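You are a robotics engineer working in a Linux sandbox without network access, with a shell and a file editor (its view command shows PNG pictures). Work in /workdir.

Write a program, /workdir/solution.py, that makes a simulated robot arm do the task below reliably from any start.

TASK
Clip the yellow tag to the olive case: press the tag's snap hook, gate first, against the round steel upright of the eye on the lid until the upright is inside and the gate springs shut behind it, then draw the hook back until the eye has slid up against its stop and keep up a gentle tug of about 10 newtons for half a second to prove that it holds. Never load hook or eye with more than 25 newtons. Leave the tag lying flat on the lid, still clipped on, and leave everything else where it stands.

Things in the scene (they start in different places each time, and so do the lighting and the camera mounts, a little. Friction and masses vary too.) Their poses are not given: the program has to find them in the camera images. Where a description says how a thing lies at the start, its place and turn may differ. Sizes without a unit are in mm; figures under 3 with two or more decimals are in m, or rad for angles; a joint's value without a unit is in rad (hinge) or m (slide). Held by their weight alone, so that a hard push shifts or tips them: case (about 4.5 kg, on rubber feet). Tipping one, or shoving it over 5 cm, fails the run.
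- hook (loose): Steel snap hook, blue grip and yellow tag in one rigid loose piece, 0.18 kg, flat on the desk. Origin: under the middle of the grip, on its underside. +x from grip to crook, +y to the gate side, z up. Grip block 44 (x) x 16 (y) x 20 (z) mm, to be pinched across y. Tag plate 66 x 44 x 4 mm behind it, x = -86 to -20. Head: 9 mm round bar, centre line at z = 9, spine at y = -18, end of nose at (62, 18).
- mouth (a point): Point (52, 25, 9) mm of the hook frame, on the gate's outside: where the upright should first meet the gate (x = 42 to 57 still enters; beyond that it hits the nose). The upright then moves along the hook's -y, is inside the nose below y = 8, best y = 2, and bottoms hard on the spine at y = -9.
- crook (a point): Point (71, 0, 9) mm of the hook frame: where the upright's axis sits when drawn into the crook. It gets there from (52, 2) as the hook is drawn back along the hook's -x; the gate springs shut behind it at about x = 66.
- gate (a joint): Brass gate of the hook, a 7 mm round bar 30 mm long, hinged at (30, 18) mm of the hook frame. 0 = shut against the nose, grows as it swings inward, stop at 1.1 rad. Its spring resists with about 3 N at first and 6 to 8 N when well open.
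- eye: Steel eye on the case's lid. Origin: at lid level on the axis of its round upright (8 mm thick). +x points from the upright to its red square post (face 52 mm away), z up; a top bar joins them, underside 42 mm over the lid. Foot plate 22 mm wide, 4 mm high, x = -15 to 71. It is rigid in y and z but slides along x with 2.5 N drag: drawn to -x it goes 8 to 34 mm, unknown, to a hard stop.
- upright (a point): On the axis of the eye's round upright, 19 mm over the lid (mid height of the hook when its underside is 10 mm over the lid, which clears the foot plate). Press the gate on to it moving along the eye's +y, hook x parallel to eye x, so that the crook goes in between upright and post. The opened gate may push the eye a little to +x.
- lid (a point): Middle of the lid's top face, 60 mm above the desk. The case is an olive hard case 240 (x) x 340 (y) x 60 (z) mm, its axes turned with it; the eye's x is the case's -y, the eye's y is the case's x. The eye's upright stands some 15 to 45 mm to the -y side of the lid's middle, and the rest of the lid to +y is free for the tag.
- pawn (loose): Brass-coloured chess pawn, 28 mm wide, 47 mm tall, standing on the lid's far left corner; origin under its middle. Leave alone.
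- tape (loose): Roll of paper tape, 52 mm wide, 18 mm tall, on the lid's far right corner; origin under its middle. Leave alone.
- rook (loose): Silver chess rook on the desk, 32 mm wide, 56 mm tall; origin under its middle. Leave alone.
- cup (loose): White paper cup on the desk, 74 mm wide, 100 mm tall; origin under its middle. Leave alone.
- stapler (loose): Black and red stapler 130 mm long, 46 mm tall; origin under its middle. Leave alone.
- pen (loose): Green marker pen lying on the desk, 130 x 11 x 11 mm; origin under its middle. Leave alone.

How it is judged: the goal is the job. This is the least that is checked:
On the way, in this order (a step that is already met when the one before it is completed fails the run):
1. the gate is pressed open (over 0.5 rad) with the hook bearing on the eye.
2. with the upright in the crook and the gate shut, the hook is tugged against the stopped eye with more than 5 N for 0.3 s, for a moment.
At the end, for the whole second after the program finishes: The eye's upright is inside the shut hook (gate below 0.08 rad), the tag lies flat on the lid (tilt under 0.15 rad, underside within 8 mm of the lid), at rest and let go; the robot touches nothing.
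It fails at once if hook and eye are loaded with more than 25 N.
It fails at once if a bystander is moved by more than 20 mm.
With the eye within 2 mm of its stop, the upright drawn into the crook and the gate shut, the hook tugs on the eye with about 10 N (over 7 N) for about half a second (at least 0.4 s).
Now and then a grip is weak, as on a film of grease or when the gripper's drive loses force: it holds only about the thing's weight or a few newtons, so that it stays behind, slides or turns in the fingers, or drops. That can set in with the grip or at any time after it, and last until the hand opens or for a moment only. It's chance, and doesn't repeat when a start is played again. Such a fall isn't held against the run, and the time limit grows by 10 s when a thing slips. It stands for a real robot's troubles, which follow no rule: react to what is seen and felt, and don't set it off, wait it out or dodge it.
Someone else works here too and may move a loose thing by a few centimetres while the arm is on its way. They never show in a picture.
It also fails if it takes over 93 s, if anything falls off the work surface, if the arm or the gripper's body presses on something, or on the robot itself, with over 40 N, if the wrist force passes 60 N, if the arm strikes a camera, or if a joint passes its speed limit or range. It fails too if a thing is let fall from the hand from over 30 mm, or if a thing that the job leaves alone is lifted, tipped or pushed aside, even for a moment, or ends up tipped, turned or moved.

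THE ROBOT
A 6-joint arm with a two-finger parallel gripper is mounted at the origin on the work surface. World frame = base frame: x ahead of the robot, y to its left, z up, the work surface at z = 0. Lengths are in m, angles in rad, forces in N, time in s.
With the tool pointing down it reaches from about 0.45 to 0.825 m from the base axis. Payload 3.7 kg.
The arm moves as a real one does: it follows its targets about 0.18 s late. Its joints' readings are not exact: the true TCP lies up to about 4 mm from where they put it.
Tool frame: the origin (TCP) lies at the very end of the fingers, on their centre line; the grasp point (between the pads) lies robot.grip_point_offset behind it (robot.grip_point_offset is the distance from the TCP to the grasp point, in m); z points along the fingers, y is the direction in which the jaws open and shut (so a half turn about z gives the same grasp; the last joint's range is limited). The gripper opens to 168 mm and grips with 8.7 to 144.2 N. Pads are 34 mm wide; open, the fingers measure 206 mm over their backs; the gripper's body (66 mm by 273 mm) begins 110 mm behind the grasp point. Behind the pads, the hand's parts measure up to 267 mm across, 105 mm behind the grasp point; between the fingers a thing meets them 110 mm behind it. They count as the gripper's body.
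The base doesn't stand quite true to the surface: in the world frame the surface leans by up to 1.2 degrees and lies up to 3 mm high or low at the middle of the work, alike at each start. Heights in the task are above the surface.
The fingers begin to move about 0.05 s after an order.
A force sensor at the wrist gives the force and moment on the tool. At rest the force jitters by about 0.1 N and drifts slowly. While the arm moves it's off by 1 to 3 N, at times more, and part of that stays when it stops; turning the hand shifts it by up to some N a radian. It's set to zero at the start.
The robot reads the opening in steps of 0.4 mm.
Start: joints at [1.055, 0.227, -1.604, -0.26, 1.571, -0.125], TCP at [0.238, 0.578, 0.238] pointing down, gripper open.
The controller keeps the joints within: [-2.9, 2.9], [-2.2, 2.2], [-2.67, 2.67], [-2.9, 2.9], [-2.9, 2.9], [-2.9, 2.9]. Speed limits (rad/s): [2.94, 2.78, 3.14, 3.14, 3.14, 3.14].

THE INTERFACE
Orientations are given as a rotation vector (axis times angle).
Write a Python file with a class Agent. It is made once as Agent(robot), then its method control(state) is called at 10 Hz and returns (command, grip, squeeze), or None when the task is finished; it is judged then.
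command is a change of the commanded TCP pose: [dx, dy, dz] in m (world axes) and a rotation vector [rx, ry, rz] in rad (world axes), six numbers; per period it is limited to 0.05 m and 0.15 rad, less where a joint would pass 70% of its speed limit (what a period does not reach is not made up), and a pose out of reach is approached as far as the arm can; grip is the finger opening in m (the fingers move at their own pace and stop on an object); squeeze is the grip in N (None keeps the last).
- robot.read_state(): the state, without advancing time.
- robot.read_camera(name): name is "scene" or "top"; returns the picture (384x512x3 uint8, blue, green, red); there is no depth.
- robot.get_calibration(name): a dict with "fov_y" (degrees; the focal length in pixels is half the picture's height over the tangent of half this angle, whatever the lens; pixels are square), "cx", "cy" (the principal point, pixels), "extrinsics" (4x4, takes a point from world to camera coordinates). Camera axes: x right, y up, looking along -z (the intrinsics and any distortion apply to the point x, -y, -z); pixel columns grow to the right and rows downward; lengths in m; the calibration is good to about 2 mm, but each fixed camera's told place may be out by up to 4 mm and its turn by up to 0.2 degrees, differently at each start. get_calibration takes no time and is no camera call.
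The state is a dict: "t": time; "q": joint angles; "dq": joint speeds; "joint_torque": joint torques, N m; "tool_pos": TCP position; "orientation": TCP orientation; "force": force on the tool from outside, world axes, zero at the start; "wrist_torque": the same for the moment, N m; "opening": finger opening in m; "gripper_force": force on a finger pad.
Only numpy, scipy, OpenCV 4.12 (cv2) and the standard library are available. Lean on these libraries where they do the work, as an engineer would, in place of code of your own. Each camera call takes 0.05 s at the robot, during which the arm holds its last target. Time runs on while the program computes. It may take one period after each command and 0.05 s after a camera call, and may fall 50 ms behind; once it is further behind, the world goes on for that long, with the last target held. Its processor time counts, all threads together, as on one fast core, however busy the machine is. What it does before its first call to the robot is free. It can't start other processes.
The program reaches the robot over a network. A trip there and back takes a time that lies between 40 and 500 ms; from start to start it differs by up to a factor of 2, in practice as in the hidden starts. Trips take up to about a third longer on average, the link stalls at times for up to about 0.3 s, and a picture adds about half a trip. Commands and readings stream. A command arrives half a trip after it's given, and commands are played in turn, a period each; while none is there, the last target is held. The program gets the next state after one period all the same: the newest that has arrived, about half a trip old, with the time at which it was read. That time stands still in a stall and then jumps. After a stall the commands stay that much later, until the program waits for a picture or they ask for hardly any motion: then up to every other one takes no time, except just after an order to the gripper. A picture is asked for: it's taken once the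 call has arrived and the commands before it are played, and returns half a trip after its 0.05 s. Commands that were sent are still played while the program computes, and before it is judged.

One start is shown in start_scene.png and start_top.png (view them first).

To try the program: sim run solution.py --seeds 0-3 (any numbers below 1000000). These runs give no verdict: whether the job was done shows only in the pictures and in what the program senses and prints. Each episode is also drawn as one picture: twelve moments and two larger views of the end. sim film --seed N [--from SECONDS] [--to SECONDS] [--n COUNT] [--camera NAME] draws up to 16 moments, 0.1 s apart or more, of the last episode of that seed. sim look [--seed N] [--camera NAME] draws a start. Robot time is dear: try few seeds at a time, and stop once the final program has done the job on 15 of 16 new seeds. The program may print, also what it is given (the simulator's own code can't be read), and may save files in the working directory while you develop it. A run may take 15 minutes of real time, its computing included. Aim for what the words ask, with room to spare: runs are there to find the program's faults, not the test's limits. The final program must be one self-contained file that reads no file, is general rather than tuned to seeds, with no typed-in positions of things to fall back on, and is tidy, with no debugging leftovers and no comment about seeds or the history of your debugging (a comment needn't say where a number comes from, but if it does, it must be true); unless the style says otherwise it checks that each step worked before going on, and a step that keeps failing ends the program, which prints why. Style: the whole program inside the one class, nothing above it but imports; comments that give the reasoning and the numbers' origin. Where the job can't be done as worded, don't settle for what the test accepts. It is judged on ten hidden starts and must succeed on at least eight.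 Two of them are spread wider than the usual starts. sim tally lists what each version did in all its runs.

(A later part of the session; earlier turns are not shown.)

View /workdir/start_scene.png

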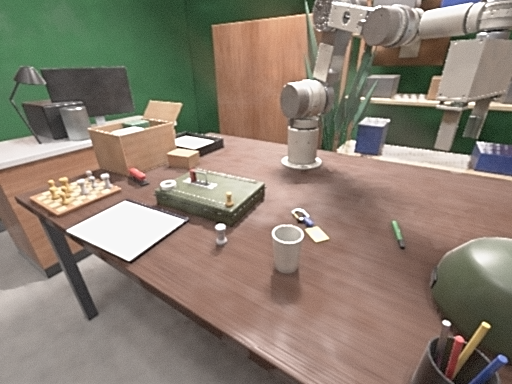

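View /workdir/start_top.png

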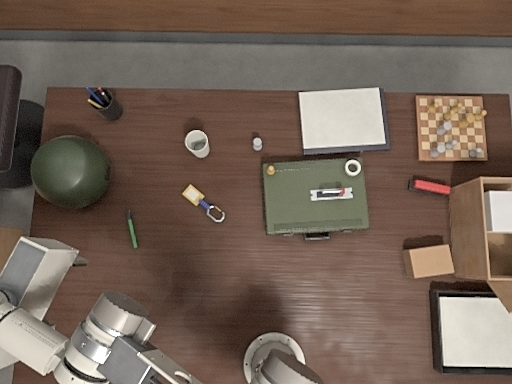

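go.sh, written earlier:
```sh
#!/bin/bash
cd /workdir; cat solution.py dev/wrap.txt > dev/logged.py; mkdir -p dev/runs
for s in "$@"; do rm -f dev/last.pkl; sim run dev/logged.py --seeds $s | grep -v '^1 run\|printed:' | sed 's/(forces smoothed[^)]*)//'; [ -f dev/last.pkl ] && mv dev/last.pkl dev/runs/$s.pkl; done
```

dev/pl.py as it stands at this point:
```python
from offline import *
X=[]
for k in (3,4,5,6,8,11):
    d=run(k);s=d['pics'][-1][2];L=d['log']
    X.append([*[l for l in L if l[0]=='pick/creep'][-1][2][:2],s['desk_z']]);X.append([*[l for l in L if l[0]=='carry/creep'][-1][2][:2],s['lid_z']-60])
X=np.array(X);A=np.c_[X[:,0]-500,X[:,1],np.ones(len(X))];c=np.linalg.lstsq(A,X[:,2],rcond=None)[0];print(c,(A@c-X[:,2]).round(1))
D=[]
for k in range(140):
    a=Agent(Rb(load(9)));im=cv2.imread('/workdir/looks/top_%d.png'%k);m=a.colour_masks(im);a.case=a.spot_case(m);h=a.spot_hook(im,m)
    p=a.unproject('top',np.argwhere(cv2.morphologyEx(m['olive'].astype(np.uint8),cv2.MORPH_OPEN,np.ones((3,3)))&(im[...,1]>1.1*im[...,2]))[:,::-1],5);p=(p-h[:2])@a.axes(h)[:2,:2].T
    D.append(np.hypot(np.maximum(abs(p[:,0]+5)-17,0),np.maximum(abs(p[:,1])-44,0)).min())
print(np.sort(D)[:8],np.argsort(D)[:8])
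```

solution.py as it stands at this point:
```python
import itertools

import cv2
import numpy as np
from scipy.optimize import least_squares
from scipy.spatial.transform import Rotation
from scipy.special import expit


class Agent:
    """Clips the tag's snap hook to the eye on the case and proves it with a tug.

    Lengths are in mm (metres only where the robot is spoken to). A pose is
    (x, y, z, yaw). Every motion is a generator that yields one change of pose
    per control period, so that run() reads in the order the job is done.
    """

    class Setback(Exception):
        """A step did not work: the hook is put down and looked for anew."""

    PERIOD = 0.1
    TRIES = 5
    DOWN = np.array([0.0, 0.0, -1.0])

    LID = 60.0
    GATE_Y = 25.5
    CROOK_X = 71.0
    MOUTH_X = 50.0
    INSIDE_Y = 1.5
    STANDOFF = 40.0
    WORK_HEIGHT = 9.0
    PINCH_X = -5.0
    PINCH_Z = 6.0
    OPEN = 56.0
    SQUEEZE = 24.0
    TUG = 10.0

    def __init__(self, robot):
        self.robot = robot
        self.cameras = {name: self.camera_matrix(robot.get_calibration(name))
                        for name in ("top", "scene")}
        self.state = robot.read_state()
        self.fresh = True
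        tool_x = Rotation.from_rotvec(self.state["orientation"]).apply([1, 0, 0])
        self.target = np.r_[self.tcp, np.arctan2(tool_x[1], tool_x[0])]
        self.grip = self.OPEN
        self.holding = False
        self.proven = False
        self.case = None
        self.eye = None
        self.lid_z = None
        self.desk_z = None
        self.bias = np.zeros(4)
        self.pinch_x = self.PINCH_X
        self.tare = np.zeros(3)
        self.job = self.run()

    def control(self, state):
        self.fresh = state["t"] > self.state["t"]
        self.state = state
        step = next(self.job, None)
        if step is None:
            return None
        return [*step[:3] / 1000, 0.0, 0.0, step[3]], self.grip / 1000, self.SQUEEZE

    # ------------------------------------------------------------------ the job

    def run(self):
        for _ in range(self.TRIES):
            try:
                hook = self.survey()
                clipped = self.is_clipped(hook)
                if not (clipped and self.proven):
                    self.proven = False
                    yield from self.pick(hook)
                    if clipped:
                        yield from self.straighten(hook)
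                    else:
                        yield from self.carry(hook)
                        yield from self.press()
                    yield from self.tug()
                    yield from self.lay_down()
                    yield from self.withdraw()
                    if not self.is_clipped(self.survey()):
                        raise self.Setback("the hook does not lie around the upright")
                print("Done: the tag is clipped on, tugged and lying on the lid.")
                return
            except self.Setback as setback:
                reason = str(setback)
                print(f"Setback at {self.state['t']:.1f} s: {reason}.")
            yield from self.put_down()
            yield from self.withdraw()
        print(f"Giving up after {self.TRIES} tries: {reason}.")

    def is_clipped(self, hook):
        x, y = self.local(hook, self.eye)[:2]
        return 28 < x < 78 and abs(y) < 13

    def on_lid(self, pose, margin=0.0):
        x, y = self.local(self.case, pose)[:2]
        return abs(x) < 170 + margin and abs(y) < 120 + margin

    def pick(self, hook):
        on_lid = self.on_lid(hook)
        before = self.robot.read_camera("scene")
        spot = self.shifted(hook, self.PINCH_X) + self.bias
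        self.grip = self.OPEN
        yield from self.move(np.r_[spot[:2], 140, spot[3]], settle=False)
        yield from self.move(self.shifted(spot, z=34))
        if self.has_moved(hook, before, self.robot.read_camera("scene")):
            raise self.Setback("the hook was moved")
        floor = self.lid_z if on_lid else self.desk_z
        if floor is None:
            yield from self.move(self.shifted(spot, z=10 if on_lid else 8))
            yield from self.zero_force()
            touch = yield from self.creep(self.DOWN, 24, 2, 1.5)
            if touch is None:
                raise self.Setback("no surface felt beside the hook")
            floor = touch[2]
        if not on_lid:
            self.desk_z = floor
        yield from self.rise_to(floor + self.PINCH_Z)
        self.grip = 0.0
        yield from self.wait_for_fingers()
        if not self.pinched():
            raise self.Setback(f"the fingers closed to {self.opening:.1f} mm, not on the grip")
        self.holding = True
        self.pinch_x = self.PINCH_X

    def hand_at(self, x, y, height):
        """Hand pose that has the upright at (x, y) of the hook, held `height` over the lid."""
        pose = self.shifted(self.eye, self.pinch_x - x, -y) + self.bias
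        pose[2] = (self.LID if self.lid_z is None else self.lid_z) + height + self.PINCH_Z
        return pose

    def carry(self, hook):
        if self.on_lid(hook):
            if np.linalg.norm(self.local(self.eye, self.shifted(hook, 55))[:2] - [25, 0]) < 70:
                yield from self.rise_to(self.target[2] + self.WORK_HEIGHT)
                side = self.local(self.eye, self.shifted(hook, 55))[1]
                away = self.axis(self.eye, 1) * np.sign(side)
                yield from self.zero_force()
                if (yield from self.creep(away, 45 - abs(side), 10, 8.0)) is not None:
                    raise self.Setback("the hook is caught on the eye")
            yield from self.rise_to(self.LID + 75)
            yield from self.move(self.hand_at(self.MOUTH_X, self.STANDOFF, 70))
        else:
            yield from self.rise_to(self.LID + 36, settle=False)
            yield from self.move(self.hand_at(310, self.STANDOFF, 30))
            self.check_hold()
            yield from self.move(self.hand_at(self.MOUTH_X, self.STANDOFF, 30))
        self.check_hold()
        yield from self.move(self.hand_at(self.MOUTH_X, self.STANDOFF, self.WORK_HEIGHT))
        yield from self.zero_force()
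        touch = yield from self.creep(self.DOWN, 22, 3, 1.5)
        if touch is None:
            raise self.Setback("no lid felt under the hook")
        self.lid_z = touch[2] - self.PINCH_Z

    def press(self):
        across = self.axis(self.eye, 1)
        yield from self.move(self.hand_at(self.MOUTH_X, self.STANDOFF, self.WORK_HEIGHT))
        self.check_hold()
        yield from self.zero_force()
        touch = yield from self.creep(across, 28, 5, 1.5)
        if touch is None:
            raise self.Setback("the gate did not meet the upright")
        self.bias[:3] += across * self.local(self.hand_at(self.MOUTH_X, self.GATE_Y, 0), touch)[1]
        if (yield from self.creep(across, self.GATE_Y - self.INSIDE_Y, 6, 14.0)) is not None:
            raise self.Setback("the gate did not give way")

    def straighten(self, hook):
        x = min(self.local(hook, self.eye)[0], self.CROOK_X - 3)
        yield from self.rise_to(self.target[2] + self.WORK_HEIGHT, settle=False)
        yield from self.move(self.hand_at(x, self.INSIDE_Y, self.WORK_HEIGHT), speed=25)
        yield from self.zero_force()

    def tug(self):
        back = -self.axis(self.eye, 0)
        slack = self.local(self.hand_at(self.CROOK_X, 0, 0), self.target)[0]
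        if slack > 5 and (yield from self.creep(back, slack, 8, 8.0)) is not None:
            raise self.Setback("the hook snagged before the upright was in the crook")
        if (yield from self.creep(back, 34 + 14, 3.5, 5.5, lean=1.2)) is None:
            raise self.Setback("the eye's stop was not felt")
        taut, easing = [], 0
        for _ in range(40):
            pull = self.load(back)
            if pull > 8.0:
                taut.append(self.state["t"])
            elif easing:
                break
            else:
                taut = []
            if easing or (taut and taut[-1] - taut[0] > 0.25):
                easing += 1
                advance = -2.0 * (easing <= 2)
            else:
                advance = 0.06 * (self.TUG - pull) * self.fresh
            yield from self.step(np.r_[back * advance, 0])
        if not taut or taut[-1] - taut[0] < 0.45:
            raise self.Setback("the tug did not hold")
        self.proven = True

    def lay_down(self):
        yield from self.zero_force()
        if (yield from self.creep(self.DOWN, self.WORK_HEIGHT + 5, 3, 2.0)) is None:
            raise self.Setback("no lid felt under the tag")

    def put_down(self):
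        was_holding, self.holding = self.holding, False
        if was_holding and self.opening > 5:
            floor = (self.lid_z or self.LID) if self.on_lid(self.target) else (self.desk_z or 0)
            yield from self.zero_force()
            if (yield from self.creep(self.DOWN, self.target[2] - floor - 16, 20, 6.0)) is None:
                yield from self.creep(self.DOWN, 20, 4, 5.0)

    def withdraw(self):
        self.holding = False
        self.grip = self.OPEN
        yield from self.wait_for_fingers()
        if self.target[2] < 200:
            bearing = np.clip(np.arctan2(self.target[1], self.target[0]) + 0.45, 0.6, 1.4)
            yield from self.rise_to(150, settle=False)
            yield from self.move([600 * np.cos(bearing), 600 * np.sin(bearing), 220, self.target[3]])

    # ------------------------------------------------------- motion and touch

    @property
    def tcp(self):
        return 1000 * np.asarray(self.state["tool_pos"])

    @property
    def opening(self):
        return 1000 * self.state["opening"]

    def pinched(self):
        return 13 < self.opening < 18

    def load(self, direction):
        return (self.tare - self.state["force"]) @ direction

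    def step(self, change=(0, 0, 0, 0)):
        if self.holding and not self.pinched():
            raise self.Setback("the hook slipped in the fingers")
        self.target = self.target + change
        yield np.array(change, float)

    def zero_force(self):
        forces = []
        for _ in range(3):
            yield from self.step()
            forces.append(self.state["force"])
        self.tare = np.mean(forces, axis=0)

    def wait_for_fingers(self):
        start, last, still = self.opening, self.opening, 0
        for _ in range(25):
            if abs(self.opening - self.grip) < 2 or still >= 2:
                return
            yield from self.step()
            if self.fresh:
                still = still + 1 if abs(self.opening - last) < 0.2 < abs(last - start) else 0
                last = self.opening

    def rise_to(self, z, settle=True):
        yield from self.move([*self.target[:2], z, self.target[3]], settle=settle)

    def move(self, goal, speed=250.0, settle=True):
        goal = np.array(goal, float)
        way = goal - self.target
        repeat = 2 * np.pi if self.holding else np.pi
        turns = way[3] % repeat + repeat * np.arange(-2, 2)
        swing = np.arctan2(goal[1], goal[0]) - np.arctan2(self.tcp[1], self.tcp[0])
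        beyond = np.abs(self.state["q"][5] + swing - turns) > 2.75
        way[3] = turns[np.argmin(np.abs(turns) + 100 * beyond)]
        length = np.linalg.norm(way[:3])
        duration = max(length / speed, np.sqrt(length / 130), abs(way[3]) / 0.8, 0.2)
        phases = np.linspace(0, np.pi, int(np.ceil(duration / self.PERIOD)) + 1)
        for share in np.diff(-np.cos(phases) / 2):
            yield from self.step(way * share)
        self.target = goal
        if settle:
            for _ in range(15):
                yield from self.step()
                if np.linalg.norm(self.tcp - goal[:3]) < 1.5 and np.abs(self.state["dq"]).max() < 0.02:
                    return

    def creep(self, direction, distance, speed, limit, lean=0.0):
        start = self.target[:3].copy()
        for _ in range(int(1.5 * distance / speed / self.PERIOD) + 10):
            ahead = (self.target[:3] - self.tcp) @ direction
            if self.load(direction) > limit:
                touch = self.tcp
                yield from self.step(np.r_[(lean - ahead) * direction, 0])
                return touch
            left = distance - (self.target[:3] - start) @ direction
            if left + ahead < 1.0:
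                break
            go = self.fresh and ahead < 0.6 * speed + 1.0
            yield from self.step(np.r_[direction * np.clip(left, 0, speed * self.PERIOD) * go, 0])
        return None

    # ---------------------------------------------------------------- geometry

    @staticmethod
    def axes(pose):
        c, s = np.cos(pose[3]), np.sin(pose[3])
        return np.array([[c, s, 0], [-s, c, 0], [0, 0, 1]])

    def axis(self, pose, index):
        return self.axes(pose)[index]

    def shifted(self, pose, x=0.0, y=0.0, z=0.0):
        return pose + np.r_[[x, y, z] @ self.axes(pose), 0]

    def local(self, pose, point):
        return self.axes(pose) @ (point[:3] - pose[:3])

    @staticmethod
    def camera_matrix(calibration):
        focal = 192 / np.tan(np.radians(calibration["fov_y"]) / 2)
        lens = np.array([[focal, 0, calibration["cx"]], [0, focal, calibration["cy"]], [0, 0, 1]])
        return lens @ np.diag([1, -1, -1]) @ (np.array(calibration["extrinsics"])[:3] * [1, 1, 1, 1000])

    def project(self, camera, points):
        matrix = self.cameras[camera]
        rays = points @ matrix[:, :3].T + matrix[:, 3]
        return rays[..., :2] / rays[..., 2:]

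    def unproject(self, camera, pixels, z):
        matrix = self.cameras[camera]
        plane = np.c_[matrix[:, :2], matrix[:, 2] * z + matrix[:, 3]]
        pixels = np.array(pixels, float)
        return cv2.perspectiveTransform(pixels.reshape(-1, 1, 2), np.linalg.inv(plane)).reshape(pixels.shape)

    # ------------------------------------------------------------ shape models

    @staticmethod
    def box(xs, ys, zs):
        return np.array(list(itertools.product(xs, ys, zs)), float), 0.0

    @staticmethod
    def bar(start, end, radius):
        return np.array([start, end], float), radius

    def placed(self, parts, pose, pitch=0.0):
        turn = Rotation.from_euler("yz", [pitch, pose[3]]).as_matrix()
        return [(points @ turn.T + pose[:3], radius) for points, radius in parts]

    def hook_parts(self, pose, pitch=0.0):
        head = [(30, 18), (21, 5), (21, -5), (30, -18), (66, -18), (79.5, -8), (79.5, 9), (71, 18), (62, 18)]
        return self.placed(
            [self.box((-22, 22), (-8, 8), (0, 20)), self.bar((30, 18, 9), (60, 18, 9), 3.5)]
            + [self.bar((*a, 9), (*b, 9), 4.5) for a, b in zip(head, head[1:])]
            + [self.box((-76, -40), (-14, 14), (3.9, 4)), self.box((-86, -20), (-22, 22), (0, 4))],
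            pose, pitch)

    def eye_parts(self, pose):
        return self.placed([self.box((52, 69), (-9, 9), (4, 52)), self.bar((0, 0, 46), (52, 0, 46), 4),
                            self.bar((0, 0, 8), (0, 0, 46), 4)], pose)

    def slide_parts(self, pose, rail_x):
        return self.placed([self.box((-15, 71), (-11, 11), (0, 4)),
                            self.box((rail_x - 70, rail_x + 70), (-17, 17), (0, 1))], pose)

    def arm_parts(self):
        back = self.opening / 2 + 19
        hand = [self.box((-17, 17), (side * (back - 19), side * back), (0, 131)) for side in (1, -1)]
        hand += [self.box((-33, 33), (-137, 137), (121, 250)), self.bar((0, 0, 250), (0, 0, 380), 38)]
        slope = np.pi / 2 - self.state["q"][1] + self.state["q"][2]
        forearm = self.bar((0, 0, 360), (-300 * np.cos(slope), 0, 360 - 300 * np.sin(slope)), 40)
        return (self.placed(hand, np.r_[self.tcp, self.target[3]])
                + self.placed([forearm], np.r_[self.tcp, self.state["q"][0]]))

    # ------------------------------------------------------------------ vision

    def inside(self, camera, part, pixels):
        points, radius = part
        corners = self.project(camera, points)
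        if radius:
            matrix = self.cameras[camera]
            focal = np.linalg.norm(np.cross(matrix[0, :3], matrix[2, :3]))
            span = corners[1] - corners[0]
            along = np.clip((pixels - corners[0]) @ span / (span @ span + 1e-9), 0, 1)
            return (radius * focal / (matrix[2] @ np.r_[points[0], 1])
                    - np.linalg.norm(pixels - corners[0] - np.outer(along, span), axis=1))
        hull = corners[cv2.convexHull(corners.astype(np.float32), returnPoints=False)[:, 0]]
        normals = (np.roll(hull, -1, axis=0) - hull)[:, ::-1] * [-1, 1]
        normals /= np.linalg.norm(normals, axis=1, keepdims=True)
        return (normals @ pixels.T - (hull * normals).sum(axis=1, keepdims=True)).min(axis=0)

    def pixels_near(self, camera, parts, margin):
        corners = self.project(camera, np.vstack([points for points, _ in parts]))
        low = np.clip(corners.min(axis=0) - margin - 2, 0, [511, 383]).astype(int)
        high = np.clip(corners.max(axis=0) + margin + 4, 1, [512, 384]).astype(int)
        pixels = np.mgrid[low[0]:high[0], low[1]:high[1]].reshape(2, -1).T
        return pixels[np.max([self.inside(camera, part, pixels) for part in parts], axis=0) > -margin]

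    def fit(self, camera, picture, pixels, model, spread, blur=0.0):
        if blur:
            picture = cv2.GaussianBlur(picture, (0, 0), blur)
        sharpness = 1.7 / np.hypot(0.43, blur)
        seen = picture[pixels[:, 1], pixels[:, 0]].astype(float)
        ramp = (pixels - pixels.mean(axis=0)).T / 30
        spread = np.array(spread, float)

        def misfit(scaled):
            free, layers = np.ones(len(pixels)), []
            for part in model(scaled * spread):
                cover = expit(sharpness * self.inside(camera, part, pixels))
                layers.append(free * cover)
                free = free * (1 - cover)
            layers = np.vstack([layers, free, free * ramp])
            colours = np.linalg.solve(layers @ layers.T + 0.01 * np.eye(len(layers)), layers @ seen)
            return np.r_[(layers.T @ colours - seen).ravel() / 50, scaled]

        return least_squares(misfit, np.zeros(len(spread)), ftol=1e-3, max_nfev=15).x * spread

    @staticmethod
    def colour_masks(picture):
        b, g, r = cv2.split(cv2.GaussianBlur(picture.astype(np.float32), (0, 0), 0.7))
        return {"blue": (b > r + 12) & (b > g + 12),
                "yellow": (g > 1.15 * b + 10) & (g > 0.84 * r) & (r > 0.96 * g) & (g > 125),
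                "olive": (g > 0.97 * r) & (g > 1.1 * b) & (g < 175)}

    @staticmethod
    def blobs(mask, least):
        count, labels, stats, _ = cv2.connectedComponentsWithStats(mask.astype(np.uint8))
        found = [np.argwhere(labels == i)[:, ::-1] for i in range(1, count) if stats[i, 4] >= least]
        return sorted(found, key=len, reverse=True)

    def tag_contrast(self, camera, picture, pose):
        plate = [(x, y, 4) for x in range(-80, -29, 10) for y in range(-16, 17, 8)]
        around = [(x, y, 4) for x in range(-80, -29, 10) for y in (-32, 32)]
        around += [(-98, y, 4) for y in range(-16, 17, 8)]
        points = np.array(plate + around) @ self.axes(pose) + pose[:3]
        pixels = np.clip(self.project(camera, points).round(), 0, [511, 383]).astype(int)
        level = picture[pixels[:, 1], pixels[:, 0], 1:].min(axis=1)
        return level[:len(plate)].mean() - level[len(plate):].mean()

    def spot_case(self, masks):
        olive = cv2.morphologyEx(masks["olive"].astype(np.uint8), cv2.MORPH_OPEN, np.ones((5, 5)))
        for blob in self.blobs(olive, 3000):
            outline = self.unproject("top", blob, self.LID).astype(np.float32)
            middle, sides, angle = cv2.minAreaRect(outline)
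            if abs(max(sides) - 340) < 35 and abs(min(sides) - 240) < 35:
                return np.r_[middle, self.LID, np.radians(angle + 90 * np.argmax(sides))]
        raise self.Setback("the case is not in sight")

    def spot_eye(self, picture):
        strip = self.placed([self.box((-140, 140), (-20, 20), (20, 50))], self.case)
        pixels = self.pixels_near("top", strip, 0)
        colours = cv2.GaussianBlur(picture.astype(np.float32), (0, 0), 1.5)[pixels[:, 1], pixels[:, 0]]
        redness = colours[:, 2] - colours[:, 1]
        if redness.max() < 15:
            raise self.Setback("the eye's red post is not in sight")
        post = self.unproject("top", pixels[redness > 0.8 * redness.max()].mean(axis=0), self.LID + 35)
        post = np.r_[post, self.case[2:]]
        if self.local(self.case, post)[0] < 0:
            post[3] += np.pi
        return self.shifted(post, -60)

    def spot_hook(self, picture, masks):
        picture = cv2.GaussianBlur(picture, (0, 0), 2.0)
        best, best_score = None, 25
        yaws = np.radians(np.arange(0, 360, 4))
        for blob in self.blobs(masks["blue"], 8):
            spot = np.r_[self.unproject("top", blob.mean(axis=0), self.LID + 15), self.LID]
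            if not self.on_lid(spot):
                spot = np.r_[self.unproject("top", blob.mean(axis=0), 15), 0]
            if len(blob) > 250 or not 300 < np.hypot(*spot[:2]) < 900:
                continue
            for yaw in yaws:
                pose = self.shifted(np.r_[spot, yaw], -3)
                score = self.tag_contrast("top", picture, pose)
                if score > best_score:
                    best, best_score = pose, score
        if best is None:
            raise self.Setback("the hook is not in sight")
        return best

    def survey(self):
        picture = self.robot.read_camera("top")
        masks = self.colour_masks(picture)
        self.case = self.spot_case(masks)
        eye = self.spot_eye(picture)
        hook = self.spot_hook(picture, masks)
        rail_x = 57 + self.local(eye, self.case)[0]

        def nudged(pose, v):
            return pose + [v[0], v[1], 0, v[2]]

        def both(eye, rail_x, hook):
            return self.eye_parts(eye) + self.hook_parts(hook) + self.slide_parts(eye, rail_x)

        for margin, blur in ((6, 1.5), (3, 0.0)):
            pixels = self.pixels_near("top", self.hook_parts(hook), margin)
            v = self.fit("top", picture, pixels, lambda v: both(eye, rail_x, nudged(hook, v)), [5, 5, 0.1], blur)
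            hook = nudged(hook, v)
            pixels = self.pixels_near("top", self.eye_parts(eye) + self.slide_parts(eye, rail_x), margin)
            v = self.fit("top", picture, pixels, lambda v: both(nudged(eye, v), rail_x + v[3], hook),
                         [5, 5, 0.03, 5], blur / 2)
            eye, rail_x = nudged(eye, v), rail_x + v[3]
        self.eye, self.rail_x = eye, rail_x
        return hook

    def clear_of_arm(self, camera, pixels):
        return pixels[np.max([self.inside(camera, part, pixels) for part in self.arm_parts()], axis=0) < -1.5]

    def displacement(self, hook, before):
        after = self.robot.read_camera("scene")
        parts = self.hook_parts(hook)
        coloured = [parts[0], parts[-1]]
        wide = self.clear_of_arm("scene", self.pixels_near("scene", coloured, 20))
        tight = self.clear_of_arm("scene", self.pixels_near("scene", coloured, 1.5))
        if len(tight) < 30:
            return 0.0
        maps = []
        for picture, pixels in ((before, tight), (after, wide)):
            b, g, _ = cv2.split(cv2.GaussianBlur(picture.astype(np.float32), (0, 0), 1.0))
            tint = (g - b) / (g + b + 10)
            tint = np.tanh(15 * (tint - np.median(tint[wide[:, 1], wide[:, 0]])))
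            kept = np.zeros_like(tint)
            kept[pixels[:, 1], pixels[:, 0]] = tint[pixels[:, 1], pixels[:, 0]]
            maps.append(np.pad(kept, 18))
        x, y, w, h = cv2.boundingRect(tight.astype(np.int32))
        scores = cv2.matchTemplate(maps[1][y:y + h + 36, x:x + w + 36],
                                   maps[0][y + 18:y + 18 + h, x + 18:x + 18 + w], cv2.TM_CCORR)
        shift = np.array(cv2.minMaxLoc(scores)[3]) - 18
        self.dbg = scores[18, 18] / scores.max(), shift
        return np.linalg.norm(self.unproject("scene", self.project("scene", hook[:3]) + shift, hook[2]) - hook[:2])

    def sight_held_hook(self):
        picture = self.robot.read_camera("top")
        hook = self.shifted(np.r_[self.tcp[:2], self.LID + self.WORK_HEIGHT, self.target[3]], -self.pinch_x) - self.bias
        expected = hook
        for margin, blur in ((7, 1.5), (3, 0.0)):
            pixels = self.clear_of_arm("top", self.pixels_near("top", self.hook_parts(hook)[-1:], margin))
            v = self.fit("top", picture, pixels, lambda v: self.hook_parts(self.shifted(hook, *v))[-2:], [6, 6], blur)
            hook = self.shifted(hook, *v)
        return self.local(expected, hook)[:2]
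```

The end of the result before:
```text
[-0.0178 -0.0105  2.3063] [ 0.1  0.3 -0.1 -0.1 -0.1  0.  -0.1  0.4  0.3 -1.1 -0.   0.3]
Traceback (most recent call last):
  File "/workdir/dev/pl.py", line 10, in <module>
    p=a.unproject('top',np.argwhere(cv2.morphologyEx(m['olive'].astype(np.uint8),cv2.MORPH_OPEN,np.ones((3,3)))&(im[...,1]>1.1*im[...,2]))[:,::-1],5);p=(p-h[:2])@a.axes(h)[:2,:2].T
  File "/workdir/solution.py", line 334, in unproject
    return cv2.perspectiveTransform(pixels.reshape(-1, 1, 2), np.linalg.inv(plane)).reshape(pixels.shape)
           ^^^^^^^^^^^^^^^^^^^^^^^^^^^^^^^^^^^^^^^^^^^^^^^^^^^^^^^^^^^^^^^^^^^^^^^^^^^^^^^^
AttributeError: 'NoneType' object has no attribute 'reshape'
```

```bash
cd /workdir; cat > solution.py <<'E'
import itertools

import cv2
import numpy as np
from scipy.optimize import least_squares
from scipy.spatial.transform import Rotation
from scipy.special import expit


class Agent:
    """Clips the tag's snap hook to the eye on the case and proves it with a tug.

    Hook and eye are located by fitting their shapes to the top picture; all
    that involves contact is done slowly, by feel. Whatever goes wrong, the
    remedy is the same: put the hook down, look again, and go on from there.

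    Lengths are in mm (metres only towards the robot), forces in N. A pose is
    (x, y, z, yaw). Motions are generators that yield one change of pose per
    control period, so that run() reads in the order in which the job is done.
    """

    class Setback(Exception):
        """A step did not work; the message says what was seen or felt."""

    PERIOD = 0.1
    TRIES = 5
    DOWN = np.array([0.0, 0.0, -1.0])

    # Where the upright is to be in the hook's frame, from the task's figures.
    MOUTH_X = 50.0      # middle of the 42 to 57 that enter
    STANDOFF_Y = 42.0   # well outside the gate, with the tag beside the eye's rail
    GATE_Y = 25.5       # touching the gate: 18 plus the radii of gate and upright
    INSIDE_Y = 1.5      # past the nose (8), far from the spine (-9)
    CROOK_X = 71.0

    LID = 60.0          # the lid over the desk
    WORK_HEIGHT = 9.0   # the hook over the lid: clear of foot plate and top bar
    EYE_TRAVEL = 34.0   # the longest way of the eye to its stop
    TUG = 10.0

    PINCH_X = -5.0      # keeps the 34 mm pads off the head, which begins near x = 17
    PINCH_Z = 6.0       # keeps the fingertips just above the 4 mm tag
    OPEN = 50.0         # room for an aiming error, yet slim among the bystanders
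    SQUEEZE = 24.0      # holds the tug, and even the pinch stays under 25 N

    def __init__(self, robot):
        self.robot = robot
        self.cameras = {name: self.camera_matrix(robot.get_calibration(name))
                        for name in ("top", "scene")}
        self.state = robot.read_state()
        self.fresh = True               # False while the link stalls
        tool_x = Rotation.from_rotvec(self.state["orientation"]).apply([1, 0, 0])
        self.target = np.r_[self.tcp, np.arctan2(tool_x[1], tool_x[0])]
        self.grip = self.OPEN
        self.tare = np.zeros(3)         # the force reading when nothing is touched
        self.holding = False
        self.proven = False             # the tug has been made
        self.case = None                # poses as the top camera sees them
        self.eye = None
        self.bias = np.zeros(4)         # from the top camera's places to the arm's
        self.pinch_x = self.PINCH_X     # where along the hook the fingers are
        self.job = self.run()

    def control(self, state):
        self.fresh = state["t"] > self.state["t"]
        self.state = state
        change = next(self.job, None)
        if change is None:
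            return None
        return [*change[:3] / 1000, 0.0, 0.0, change[3]], self.grip / 1000, self.SQUEEZE

    # ----------------------------------------------------------------- the job

    def run(self):
        for attempt in range(self.TRIES):
            try:
                if attempt == 0:
                    # The hook may be moved meanwhile, so it is surveyed again from nearby.
                    yield from self.stand_by(self.survey())
                hook = self.survey()
                if not (self.proven and self.is_clipped(hook)):
                    yield from self.clip(hook)
                print("Done: the tag is clipped on, tugged and lying on the lid.")
                return
            except self.Setback as setback:
                reason = str(setback)
                print(f"Setback at {self.state['t']:.1f} s: {reason}.")
            yield from self.put_down()
            yield from self.withdraw()
        print(f"Giving up after {self.TRIES} tries: {reason}.")

    def clip(self, hook):
        """Does what is left of the job for a hook that lies at the given pose."""
        self.proven = False
        yield from self.pick(hook)
        if self.is_clipped(hook):
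            yield from self.straighten(hook)
        else:
            yield from self.carry(hook)
            yield from self.line_up()
            yield from self.press()
        yield from self.draw()
        yield from self.tug()
        yield from self.lay_down()
        yield from self.withdraw()
        if not self.is_clipped(self.survey()):
            raise self.Setback("the hook does not lie around the upright")

    def pick(self, hook):
        before = self.robot.read_camera("scene")
        spot = self.shifted(hook, self.PINCH_X, 0, self.PINCH_Z + self.desk_z(hook)) + self.bias
        # Comes in above cup, pawn and eye, and stops just over the hook for a last look.
        yield from self.move([*spot[:2], 140, spot[3]], settle=False)
        yield from self.move(self.shifted(spot, z=28))
        if self.displacement(hook, before) > 9:
            raise self.Setback("the hook was moved")
        yield from self.move(spot, speed=40)
        self.grip = 0.0
        yield from self.wait_for_fingers()
        if not self.pinched():
            raise self.Setback(f"the fingers closed to {self.opening:.1f} mm, not on the grip")
        self.holding, self.pinch_x = True, self.PINCH_X

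    def carry(self, hook):
        """Brings the hook beside the eye, as low as is safe in case it should drop."""
        if self.on_lid(hook):
            height = 65     # over eye and pawn
            head = self.local(self.eye, self.shifted(hook, self.MOUTH_X))
            if -45 < head[0] < 100 and abs(head[1]) < 35:
                # The head may be under the eye's top bar: take it out sideways first.
                yield from self.rise_to(self.target[2] + self.WORK_HEIGHT)
                away = self.axes(self.eye)[1] * np.copysign(1, head[1])
                if (yield from self.creep(away, 38 - abs(head[1]), 10, 8.0)):
                    raise self.Setback("the hook is caught on the eye")
            yield from self.rise_to(self.target[2] + height, settle=False)
        else:
            # Comes in along the eye's axis, from off the lid, and so well past the pawn.
            height = 32
            entry = self.hand_at(310, self.STANDOFF_Y, height)
            yield from self.rise_to(entry[2], settle=False)
            yield from self.move(entry, settle=False)
        yield from self.move(self.hand_at(self.MOUTH_X, self.STANDOFF_Y, height), settle=False)
        yield from self.move(self.hand_at(self.MOUTH_X, self.STANDOFF_Y, 6), speed=40)

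    def line_up(self):
        """Finds how the hook sits in the hand: its height by touch, its place by sight."""
        yield from self.zero_force()
        if not (yield from self.creep(self.DOWN, 11, 3, 1.8)):
            raise self.Setback("no lid felt under the hook")
        yield from self.rise_to(self.target[2] + self.WORK_HEIGHT)
        along, across = self.sight_held_hook()
        # The pads centre the hook sideways, so what shows that way is the camera's error.
        self.pinch_x -= along
        self.bias[:3] -= across * self.axes(self.eye)[1]

    def press(self):
        """Feels for the gate, then goes the known way from there to the inside."""
        across = self.axes(self.eye)[1]
        start = self.hand_at(self.MOUTH_X, self.GATE_Y + 6, 0)
        yield from self.move([*start[:2], self.target[2], start[3]], speed=30)
        yield from self.zero_force()
        if not (yield from self.creep(across, 14, 5, 1.8)):
            raise self.Setback("the gate did not meet the upright")
        # The spring gives 8 N at most; much more means nose, spine or the gate's stop.
        if (yield from self.creep(across, self.GATE_Y - self.INSIDE_Y, 6, 12.0)):
            raise self.Setback("the gate did not give way")

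    def straighten(self, hook):
        """Lifts a hook that is clipped on already and lines it up with the eye's slide."""
        x = min(self.local(hook, self.eye)[0], self.CROOK_X - 4)
        yield from self.rise_to(self.target[2] + self.WORK_HEIGHT, settle=False)
        yield from self.move(self.hand_at(x, 0, self.WORK_HEIGHT), speed=25)
        yield from self.zero_force()

    def draw(self):
        """Draws the upright into the crook, and on until the eye is at its stop."""
        back = -self.axes(self.eye)[0]
        slack = self.local(self.hand_at(self.CROOK_X - 4, 0, 0), self.target)[0]
        if slack > 3 and (yield from self.creep(back, slack, 9, 8.0)):
            raise self.Setback("the hook snagged before the upright was in the crook")
        # 5.5 N is twice the eye's drag; by the time it is felt the tug has begun.
        if not (yield from self.creep(back, self.EYE_TRAVEL + 14, 3.5, 5.5, lean=1.5)):
            raise self.Setback("the eye's stop was not felt")

    def tug(self):
        """Regulates the pull to 10 N, eases off, and checks how long the pull lasted."""
        back = -self.axes(self.eye)[0]
        taut, easing = [], 0
        for _ in range(30):
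            pull = self.load(back)
            if pull > 0.8 * self.TUG:
                taut.append(self.state["t"])
            elif easing:
                break
            else:
                taut = []
            # An order takes some 0.3 s to tell, so easing off (by 4 mm) is ordered early.
            if easing or (taut and taut[-1] - taut[0] > 0.25):
                easing += 1
                advance = -2.0 if easing <= 2 else 0.0
            else:
                advance = 0.06 * (self.TUG - pull) * self.fresh
            yield from self.step(np.r_[back * advance, 0])
        if not taut or taut[-1] - taut[0] < 0.45:
            raise self.Setback("the tug did not hold")
        self.proven = True

    def lay_down(self):
        yield from self.zero_force()
        if not (yield from self.creep(self.DOWN, self.WORK_HEIGHT + 8, 3, 2.0)):
            raise self.Setback("no lid felt under the tag")

    def put_down(self):
        """After a setback, lowers whatever is still between the fingers until it is borne."""
        was_holding, self.holding = self.holding, False
        floor = self.desk_z(self.target) + self.LID * self.on_lid(self.target, margin=25)
        for clearance, speed in ((self.PINCH_Z + 12, 25), (1, 4)):
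            way = self.target[2] - floor - clearance
            if was_holding and self.opening > 5 and way > 1:
                if (yield from self.creep(self.DOWN, way, speed, 5.0)):
                    return

    def withdraw(self):
        self.holding, self.grip = False, self.OPEN
        yield from self.wait_for_fingers()
        yield from self.rise_to(max(self.target[2], 140), settle=False)
        yield from self.stand_by(self.target)

    def stand_by(self, pose):
        """Goes to the left of a place, where the arm hides neither it nor the case from above."""
        bearing = np.clip(np.arctan2(pose[1], pose[0]) + 0.35, 0.8, 1.35)
        yield from self.move([540 * np.cos(bearing), 540 * np.sin(bearing), 170, pose[3]])

    def hand_at(self, x, y, height):
        """The hand's pose that has the upright at (x, y) of a hook `height` over the lid."""
        pose = self.shifted(self.eye, self.pinch_x - x, -y, height + self.PINCH_Z) + self.bias
        return self.shifted(pose, z=self.desk_z(pose))

    def is_clipped(self, hook):
        """Whether the upright is within the ring, whose sides run at y = -18 and 18."""
        x, y, _ = self.local(hook, self.eye)
        return 25 < x < 78 and abs(y) < 14

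    def on_lid(self, point, margin=0.0):
        x, y, _ = self.local(self.case, point)
        return abs(x) < 170 + margin and abs(y) < 120 + margin

    @staticmethod
    def desk_z(point):
        """The desk's height as the arm reads it.

        The base leans alike at each start. This plane was fitted to twelve
        touches of desk and lid, and meets them to about 1 mm.
        """
        return 2.3 - 0.0178 * (point[0] - 500) - 0.0105 * point[1]

    # -------------------------------------------------------- motion and touch

    @property
    def tcp(self):
        return 1000 * np.asarray(self.state["tool_pos"])

    @property
    def opening(self):
        return 1000 * self.state["opening"]

    def pinched(self):
        """Whether the fingers lie flat on the 16 mm grip."""
        return 14 < self.opening < 18

    def load(self, direction):
        """The force that resists a motion in the given direction."""
        return (self.tare - self.state["force"]) @ direction

    def step(self, change=(0, 0, 0, 0)):
        """One control period. All motion passes through here, so the hold is always watched."""
        if self.holding and not self.pinched():
            raise self.Setback("the hook slipped in the fingers")
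        self.target = self.target + change
        yield np.array(change, float)

    def zero_force(self):
        forces = []
        for _ in range(3):
            yield from self.step()
            forces.append(self.state["force"])
        self.tare = np.median(forces, axis=0)

    def wait_for_fingers(self):
        """Waits until the fingers have arrived, or have moved and then stopped."""
        start, last, still = self.opening, self.opening, 0
        for _ in range(25):
            if abs(self.opening - self.grip) < 2 or still >= 2:
                return
            yield from self.step()
            if self.fresh:
                stopped = abs(self.opening - last) < 0.2 and abs(last - start) > 1
                still, last = still + 1 if stopped else 0, self.opening

    def rise_to(self, z, settle=True):
        yield from self.move([*self.target[:2], z, self.target[3]], settle=settle)

    def move(self, goal, speed=250.0, settle=True):
        """A smooth straight move through free space, at a mean speed in mm/s."""
        goal = np.array(goal, float)
        way = goal - self.target
        # The shortest turn within the last joint's range; empty, a half turn is as good as none.
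        repeat = 2 * np.pi if self.holding else np.pi
        turns = way[3] % repeat + repeat * np.arange(-2, 2)
        swing = np.arctan2(goal[1], goal[0]) - np.arctan2(self.tcp[1], self.tcp[0])
        beyond = np.maximum(np.abs(self.state["q"][5] + swing - turns) - 2.75, 0)
        way[3] = turns[np.argmin(np.abs(turns) + 100 * beyond)]
        length = np.linalg.norm(way[:3])
        # The root keeps the acceleration of short moves near 0.65 m/s^2.
        duration = max(length / speed, np.sqrt(length / 130), abs(way[3]) / 0.8, 0.2)
        phases = np.linspace(0, np.pi, int(np.ceil(duration / self.PERIOD)) + 1)
        for share in np.diff(-np.cos(phases) / 2):
            yield from self.step(way * share)
        self.target = goal
        for _ in range(15 if settle else 0):
            yield from self.step()
            if np.linalg.norm(self.tcp - goal[:3]) < 1.5 and np.abs(self.state["dq"]).max() < 0.02:
                return

    def creep(self, direction, distance, speed, limit, lean=0.0):
        """Moves until the resistance passes `limit`, and returns whether it did.

        The target runs ahead of the arm, so on contact it is taken back to
        `lean` beyond where the arm was. It waits when readings are stale or
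        the arm falls behind, which bounds the force that a delay can build up.
        """
        start = self.target[:3]
        for _ in range(int(1.5 * distance / speed / self.PERIOD) + 10):
            ahead = (self.target[:3] - self.tcp) @ direction
            if self.load(direction) > limit:
                yield from self.step(np.r_[(lean - ahead) * direction, 0])
                return True
            left = distance - (self.target[:3] - start) @ direction
            if left + ahead < 1.2:
                break
            go = self.fresh and ahead < 0.6 * speed + 1.0
            yield from self.step(np.r_[direction * np.clip(left, 0, speed * self.PERIOD) * go, 0])
        return False

    # ---------------------------------------------------------------- geometry

    @staticmethod
    def axes(pose):
        """The x, y and z axes of a pose, as rows."""
        c, s = np.cos(pose[3]), np.sin(pose[3])
        return np.array([[c, s, 0], [-s, c, 0], [0, 0, 1]])

    def shifted(self, pose, x=0.0, y=0.0, z=0.0):
        return pose + np.r_[[x, y, z] @ self.axes(pose), 0]

    def local(self, pose, point):
        return self.axes(pose) @ (point[:3] - pose[:3])

    @staticmethod
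    def camera_matrix(calibration):
        """The 3x4 matrix from world points in mm to pixels."""
        focal = 192 / np.tan(np.radians(calibration["fov_y"]) / 2)
        lens = np.array([[focal, 0, calibration["cx"]], [0, focal, calibration["cy"]], [0, 0, 1]])
        mount = np.array(calibration["extrinsics"])[:3] * [1, 1, 1, 1000]
        return lens @ np.diag([1, -1, -1]) @ mount

    def project(self, camera, points):
        matrix = self.cameras[camera]
        rays = points @ matrix[:, :3].T + matrix[:, 3]
        return rays[..., :2] / rays[..., 2:]

    def unproject(self, camera, pixels, z):
        """The x and y of what is seen at the pixels, given its height."""
        matrix = self.cameras[camera]
        to_plane = np.linalg.inv(np.c_[matrix[:, :2], matrix[:, 2] * z + matrix[:, 3]])
        pixels = np.array(pixels, float)
        return cv2.perspectiveTransform(pixels.reshape(-1, 1, 2), to_plane).reshape(pixels.shape)

    # ------------------------------------------------------------------ shapes
    # A part is (points, radius): the corners of a box, or the ends of a round
    # bar. Parts are listed from the top down, as they hide one another. Sizes
    # that the task does not give were measured in the pictures.

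    @staticmethod
    def box(xs, ys, zs):
        return np.array(list(itertools.product(xs, ys, zs)), float), 0.0

    @staticmethod
    def bar(start, end, radius):
        return np.array([start, end], float), radius

    def placed(self, parts, pose):
        axes = self.axes(pose)
        return [(points @ axes + pose[:3], radius) for points, radius in parts]

    def hook_parts(self, pose):
        """Grip, gate, the bars of the head, the white label, the tag."""
        head = [(30, 18), (21, 5), (21, -5), (30, -18), (66, -18),
                (79.5, -8), (79.5, 9), (71, 18), (62, 18)]
        return self.placed([self.box((-22, 22), (-8, 8), (0, 20)),
                            self.bar((30, 18, 9), (60, 18, 9), 3.5),
                            *[self.bar((*a, 9), (*b, 9), 4.5) for a, b in zip(head, head[1:])],
                            self.box((-76, -40), (-14, 14), (3.9, 4)),
                            self.box((-86, -20), (-22, 22), (0, 4))], pose)

    def eye_parts(self, pose):
        """Post, top bar, upright."""
        return self.placed([self.box((52, 69), (-9, 9), (4, 52)),
                            self.bar((0, 0, 46), (52, 0, 46), 4),
                            self.bar((0, 0, 8), (0, 0, 46), 4)], pose)

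    def slide_parts(self, pose, rail_x):
        """The eye's dark foot plate, and the bright rail on which it slides."""
        return self.placed([self.box((-15, 71), (-11, 11), (0, 4)),
                            self.box((rail_x - 70, rail_x + 70), (-17, 17), (0, 1))], pose)

    def arm_parts(self):
        """Fingers, gripper body, wrist, and the level link that leads to the wrist."""
        pad = self.opening / 2
        hand = [self.box((-17, 17), (pad, pad + 19), (0, 125)),
                self.box((-17, 17), (-pad, -pad - 19), (0, 125)),
                self.box((-33, 33), (-137, 137), (121, 250)),
                self.bar((0, 0, 250), (0, 0, 380), 38)]
        link = [self.bar((0, 0, 360), (-230, 0, 360), 42)]
        return (self.placed(hand, np.r_[self.tcp, self.target[3]])
                + self.placed(link, np.r_[self.tcp, self.state["q"][0]]))

    # ------------------------------------------------------------------ vision

    def inside(self, camera, part, pixels):
        """How many pixels deep each pixel lies within a part's outline (negative outside)."""
        points, radius = part
        corners = self.project(camera, points)
        if radius:
            matrix = self.cameras[camera]
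            focal = np.linalg.norm(np.cross(matrix[0, :3], matrix[2, :3]))
            span = corners[1] - corners[0]
            along = np.clip((pixels - corners[0]) @ span / (span @ span + 1e-9), 0, 1)
            return (radius * focal / (matrix[2] @ np.r_[points[0], 1])
                    - np.linalg.norm(pixels - corners[0] - np.outer(along, span), axis=1))
        hull = corners[cv2.convexHull(corners.astype(np.float32), returnPoints=False)[:, 0]]
        normals = (np.roll(hull, -1, axis=0) - hull)[:, ::-1] * [-1, 1]
        normals /= np.linalg.norm(normals, axis=1, keepdims=True)
        return (normals @ pixels.T - (hull * normals).sum(axis=1, keepdims=True)).min(axis=0)

    def inside_any(self, camera, parts, pixels):
        return np.max([self.inside(camera, part, pixels) for part in parts], axis=0)

    def pixels_near(self, camera, parts, margin):
        corners = self.project(camera, np.vstack([points for points, _ in parts]))
        low = np.clip(corners.min(axis=0) - margin - 2, 0, [511, 383]).astype(int)
        high = np.clip(corners.max(axis=0) + margin + 4, 1, [512, 384]).astype(int)
        pixels = np.mgrid[low[0]:high[0], low[1]:high[1]].reshape(2, -1).T
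        return pixels[self.inside_any(camera, parts, pixels) > -margin]

    def unhidden_pixels_near(self, camera, parts, margin):
        pixels = self.pixels_near(camera, parts, margin)
        return pixels[self.inside_any(camera, self.arm_parts(), pixels) < -1.5]

    @staticmethod
    def sample(picture, pixels):
        return picture[pixels[:, 1], pixels[:, 0]]

    @staticmethod
    def smooth(picture, blur):
        return cv2.GaussianBlur(picture.astype(np.float32), (0, 0), blur)

    @staticmethod
    def blobs(mask, least):
        """The pixels of each connected region that has at least so many."""
        count, labels, stats, _ = cv2.connectedComponentsWithStats(mask.astype(np.uint8))
        return [np.argwhere(labels == i)[:, ::-1]
                for i in range(1, count) if stats[i, cv2.CC_STAT_AREA] >= least]

    def fit(self, picture, pixels, model, spread, blur):
        """The parameters for which model(parameters) best explains the top picture.

        A pixel spans over 3 mm, so the parts are drawn with soft edges and
        compared, which places them to a fraction of that. Their colours are
        solved for, so the lighting does not matter. `spread` is the size that
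        each parameter is expected to have, and serves as a weak prior.
        """
        seen = self.sample(self.smooth(picture, blur), pixels).astype(float)
        sharpness = 1.7 / np.hypot(0.4, blur)   # the logistic edge that mimics this blur
        ramp = (pixels - pixels.mean(axis=0)).T / 30
        spread = np.array(spread, float)

        def misfit(scaled):
            free, layers = np.ones(len(pixels)), []
            for part in model(scaled * spread):
                cover = expit(sharpness * self.inside("top", part, pixels))
                layers.append(free * cover)
                free = free * (1 - cover)
            layers = np.vstack([layers, free, free * ramp])
            colours = np.linalg.solve(layers @ layers.T + 0.01 * np.eye(len(layers)), layers @ seen)
            return np.r_[(layers.T @ colours - seen).ravel() / 50, scaled]

        return least_squares(misfit, np.zeros(len(spread)), ftol=1e-3, max_nfev=15).x * spread

    def spot_case(self, picture):
        """The olive rectangle of the lid's size, with x along its long side."""
        b, g, r = cv2.split(self.smooth(picture, 0.7))
        olive = ((g > 0.97 * r) & (g > 1.1 * b) & (g < 175)).astype(np.uint8)
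        for blob in self.blobs(cv2.morphologyEx(olive, cv2.MORPH_OPEN, np.ones((5, 5))), 3000):
            lid = self.unproject("top", blob, self.LID).astype(np.float32)
            middle, sides, angle = cv2.minAreaRect(lid)
            if abs(max(sides) - 340) < 35 and abs(min(sides) - 240) < 35:
                return np.r_[middle, self.LID, np.radians(angle + 90 * np.argmax(sides))]
        raise self.Setback("the case is not in sight")

    def spot_eye(self, picture):
        """A first guess at the eye, from the reddest spot on the lid's centre line."""
        strip = self.placed([self.box((-140, 140), (-20, 20), (20, 50))], self.case)
        pixels = self.pixels_near("top", strip, 0)
        b, g, r = self.sample(self.smooth(picture, 1.5), pixels).T
        redness = r - g - np.abs(g - b)     # low for yellow and brass too
        if redness.max() < 12:
            raise self.Setback("the eye's red post is not in sight")
        middle = pixels[redness > 0.8 * redness.max()].mean(axis=0)
        post = np.r_[self.unproject("top", middle, self.LID + 35), self.case[2:]]
        if self.local(self.case, post)[0] < 0:
            post[3] += np.pi
        return self.shifted(post, -60)

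    def spot_hook(self, picture):
        """A first guess at the hook: a small blue blob with a bright tag next to it."""
        b, g, r = cv2.split(self.smooth(picture, 0.7))
        level = self.smooth(picture, 2.0)[..., 1:].min(axis=2)
        tag = [(x, y, 4) for x in range(-83, -32, 10) for y in range(-16, 17, 8)]
        around = [(x, y, 4) for x in range(-83, -32, 10) for y in (-32, 32)]
        around += [(-101, y, 4) for y in range(-16, 17, 8)]

        def brightness(points, pose):
            pixels = self.project("top", points @ self.axes(pose) + pose[:3])
            return self.sample(level, np.clip(pixels.round(), 0, [511, 383]).astype(int)).mean()

        best, best_contrast = None, 25
        for blob in self.blobs((b > r + 12) & (b > g + 12), 8):
            spot = np.r_[self.unproject("top", blob.mean(axis=0), self.LID + 15), self.LID]
            if not self.on_lid(spot):
                spot = np.r_[self.unproject("top", blob.mean(axis=0), 15), 0]
            if len(blob) > 250 or not 300 < np.hypot(*spot[:2]) < 900:
                continue
            for yaw in np.radians(np.arange(0, 360, 4)):
                pose = np.r_[spot, yaw]
                contrast = brightness(tag, pose) - brightness(around, pose)
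                if contrast > best_contrast:
                    best, best_contrast = pose, contrast
        if best is None:
            raise self.Setback("the hook is not in sight")
        return best

    def survey(self):
        """Locates case and eye from above, and returns the pose of the lying hook."""
        picture = self.robot.read_camera("top")
        self.case = self.spot_case(picture)
        eye, hook = self.spot_eye(picture), self.spot_hook(picture)
        rail_x = self.local(eye, self.case)[0] + 55     # the rail's middle, from the lid's

        def nudged(pose, by):
            return pose + [by[0], by[1], 0, by[2]]

        def drawn(hook_by=(0, 0, 0), eye_by=(0, 0, 0, 0)):
            # Both are always drawn, because once clipped they hide parts of each other.
            return (self.eye_parts(nudged(eye, eye_by)) + self.hook_parts(nudged(hook, hook_by))
                    + self.slide_parts(nudged(eye, eye_by), rail_x + eye_by[3]))

        for margin, blur in ((6, 1.5), (3, 0.2)):       # coarse, then fine
            pixels = self.pixels_near("top", self.hook_parts(hook), margin)
            hook = nudged(hook, self.fit(picture, pixels, drawn, [5, 5, 0.1], blur))
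            parts = self.eye_parts(eye) + self.slide_parts(eye, rail_x)
            by = self.fit(picture, self.pixels_near("top", parts, margin),
                          lambda by: drawn(eye_by=by), [5, 5, 0.03, 5], blur / 2)
            eye, rail_x = nudged(eye, by), rail_x + by[3]
        self.eye = eye
        return hook

    def displacement(self, hook, before):
        """How far the hook has moved since the scene picture `before`.

        The hand now hides it from above. Its blue and yellow are matched by
        tint, which the hand's shadow and the glare change little.
        """
        after = self.robot.read_camera("scene")
        grip, *_, tag = self.hook_parts(hook)
        reach = 20
        tight = self.unhidden_pixels_near("scene", [grip, tag], 1.5)
        wide = self.unhidden_pixels_near("scene", [grip, tag], reach)
        if len(tight) < 30:
            return 0.0      # too little shows; the fingers will tell
        tints = []
        for picture, pixels in ((before, tight), (after, wide)):
            b, g, _ = cv2.split(self.smooth(picture, 1.0))
            tint = (g - b) / (g + b + 10)
            tint = np.tanh(15 * (tint - np.median(self.sample(tint, wide))))
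            tints.append(np.zeros_like(tint))
            tints[-1][pixels[:, 1], pixels[:, 0]] = self.sample(tint, pixels)
        x, y, w, h = cv2.boundingRect(tight.astype(np.int32))
        scores = cv2.matchTemplate(np.pad(tints[1], reach)[y:y + h + 2 * reach, x:x + w + 2 * reach],
                                   tints[0][y:y + h, x:x + w], cv2.TM_CCORR)
        if scores[reach, reach] > 0.85 * scores.max():
            return 0.0
        pixel = self.project("scene", hook[:3]) + cv2.minMaxLoc(scores)[3] - reach
        return np.linalg.norm(self.unproject("scene", pixel, hook[2]) - hook[:2])

    def sight_held_hook(self):
        """How far the held hook is from where it should be, along and across itself.

        The end of the tag shows beside the hand in the camera that also found
        the eye, so the errors of that camera and of the arm drop out.
        """
        picture = self.robot.read_camera("top")
        hand = np.r_[self.tcp[:2], self.LID + self.WORK_HEIGHT, self.target[3]]
        hook = expected = self.shifted(hand, -self.pinch_x) - self.bias
        for margin, blur in ((7, 1.5), (3, 0.2)):
            pixels = self.unhidden_pixels_near("top", self.hook_parts(hook)[-1:], margin)
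            if len(pixels) < 60:
                raise self.Setback("the tag does not show beside the hand")
            by = self.fit(picture, pixels,
                          lambda by: self.hook_parts(self.shifted(hook, *by))[-2:], [6, 6], blur)
            hook = self.shifted(hook, *by)
        along, across, _ = self.local(expected, hook)
        if abs(along) > 15 or abs(across) > 12:
            raise self.Setback("the hook has shifted in the fingers")
        return along, across
E
python3 - <<'E'
s=open('dev/wrap.txt').read()
a=s.index('    def check_hold');b=s.index('    def control')
s=s[:a]+'''    def sight_held_hook(s):
        v=Base.sight_held_hook(s);print('%.1f held'%s.state['t'],np.array(v),'touch dz %.1f'%(s.target[2]-s.hand_at(50,42,9)[2]));return v
    def displacement(s,*a):
        v=Base.displacement(s,*a)
        if v: print('disp %.1f'%v)
        return v
'''+s[b:]
s=s.replace(",'desk',s.desk_z and round(s.desk_z,1),'lid',s.lid_z and round(s.lid_z,1)","").replace("'/'.join(n[1:3])","'/'.join([x for x in n if x!='clip'][1:3])").replace("in('tug','lay')","in('dra','tug','lay')")
open('dev/wrap.txt','w').write(s)
E
cd dev; sed -i '2,6d; s/a.spot_case(m)/a.spot_case(im)/; s/spot_hook(im,m)/spot_hook(im)/; s/m=a.colour_masks(im)/m={"olive":(im[...,1]>1.04*im[...,2])\&(im[...,1]>1.04*im[...,0])}/; s/&(im\[...,1\]>1.1\*im\[...,2\])//; s/np.ones((3,3))/np.ones((3,2))/' pl.py; python3 pl.py; cd ..; dev/go.sh 0 2 8 17 35
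```

```text
[53.2347 61.8007 62.9642 64.3796 65.2646 65.8283 66.7446 71.0542] [ 33  16  81 101  28  92  10  83]
seed 0: stopped at 0.24 s: the program stopped with an error, or used up its computing time (0.24 s)
  peaks : {'wrist_N': 0.03, 'joint_speed': 0.0}
    Traceback (most recent call last):
      File "/workdir/dev/logged.py", line 649, in control
        out=Base.control(s,st)
      File "/workdir/dev/logged.py", line 67, in control
        change = next(self.job, None)
      File "/workdir/dev/logged.py", line 79, in run
        yield from self.stand_by(self.survey())
                                 ~~~~~~~~~~~^^
      File "/workdir/dev/logged.py", line 641, in survey
        s.what='survey';h=Base.survey(s); print('%.1f survey hook'%s.state['t'],h,'eye',s.eye,'u',s.local(h,s.eye)[:2],'rail %.1f'%s.rail_x); s.what='';return h
                                                                                                                                   ^^^^^^^^
    AttributeError: 'Agent' object has no attribute 'rail_x'
seed 2: stopped at 0.30 s: the program stopped with an error, or used up its computing time (0.3 s)
  peaks : {'wrist_N': 0.03, 'joint_speed': 0.0}
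    Traceback (most recent call last):
      File "/workdir/dev/logged.py", line 649, in control
        out=Base.control(s,st)
      File "/workdir/dev/logged.py", line 67, in control
        change = next(self.job, None)
      File "/workdir/dev/logged.py", line 79, in run
        yield from self.stand_by(self.survey())
                                 ~~~~~~~~~~~^^
      File "/workdir/dev/logged.py", line 641, in survey
        s.what='survey';h=Base.survey(s); print('%.1f survey hook'%s.state['t'],h,'eye',s.eye,'u',s.local(h,s.eye)[:2],'rail %.1f'%s.rail_x); s.what='';return h
                                                                                                                                   ^^^^^^^^
    AttributeError: 'Agent' object has no attribute 'rail_x'
seed 8: stopped at 0.21 s: the program stopped with an error, or used up its computing time (0.21 s)
  peaks : {'wrist_N': 0.03, 'joint_speed': 0.0}
    Traceback (most recent call last):
      File "/workdir/dev/logged.py", line 649, in control
        out=Base.control(s,st)
      File "/workdir/dev/logged.py", line 67, in control
        change = next(self.job, None)
      File "/workdir/dev/logged.py", line 79, in run
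        yield from self.stand_by(self.survey())
                                 ~~~~~~~~~~~^^
      File "/workdir/dev/logged.py", line 641, in survey
        s.what='survey';h=Base.survey(s); print('%.1f survey hook'%s.state['t'],h,'eye',s.eye,'u',s.local(h,s.eye)[:2],'rail %.1f'%s.rail_x); s.what='';return h
                                                                                                                                   ^^^^^^^^
    AttributeError: 'Agent' object has no attribute 'rail_x'
seed 17: stopped at 0.23 s: the program stopped with an error, or used up its computing time (0.23 s)
  peaks : {'wrist_N': 0.03, 'joint_speed': 0.0}
    Traceback (most recent call last):
      File "/workdir/dev/logged.py", line 649, in control
        out=Base.control(s,st)
      File "/workdir/dev/logged.py", line 67, in control
        change = next(self.job, None)
      File "/workdir/dev/logged.py", line 79, in run
        yield from self.stand_by(self.survey())
                                 ~~~~~~~~~~~^^
      File "/workdir/dev/logged.py", line 641, in survey
        s.what='survey';h=Base.survey(s); print('%.1f survey hook'%s.state['t'],h,'eye',s.eye,'u',s.local(h,s.eye)[:2],'rail %.1f'%s.rail_x); s.what='';return h
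                                                                                                                                   ^^^^^^^^
    AttributeError: 'Agent' object has no attribute 'rail_x'
seed 35: stopped at 0.21 s: the program stopped with an error, or used up its computing time (0.21 s)
  peaks : {'wrist_N': 0.03, 'joint_speed': 0.0}
    Traceback (most recent call last):
      File "/workdir/dev/logged.py", line 649, in control
        out=Base.control(s,st)
      File "/workdir/dev/logged.py", line 67, in control
        change = next(self.job, None)
      File "/workdir/dev/logged.py", line 79, in run
        yield from self.stand_by(self.survey())
                                 ~~~~~~~~~~~^^
      File "/workdir/dev/logged.py", line 641, in survey
        s.what='survey';h=Base.survey(s); print('%.1f survey hook'%s.state['t'],h,'eye',s.eye,'u',s.local(h,s.eye)[:2],'rail %.1f'%s.rail_x); s.what='';return h
                                                                                                                                   ^^^^^^^^
    AttributeError: 'Agent' object has no attribute 'rail_x'
```

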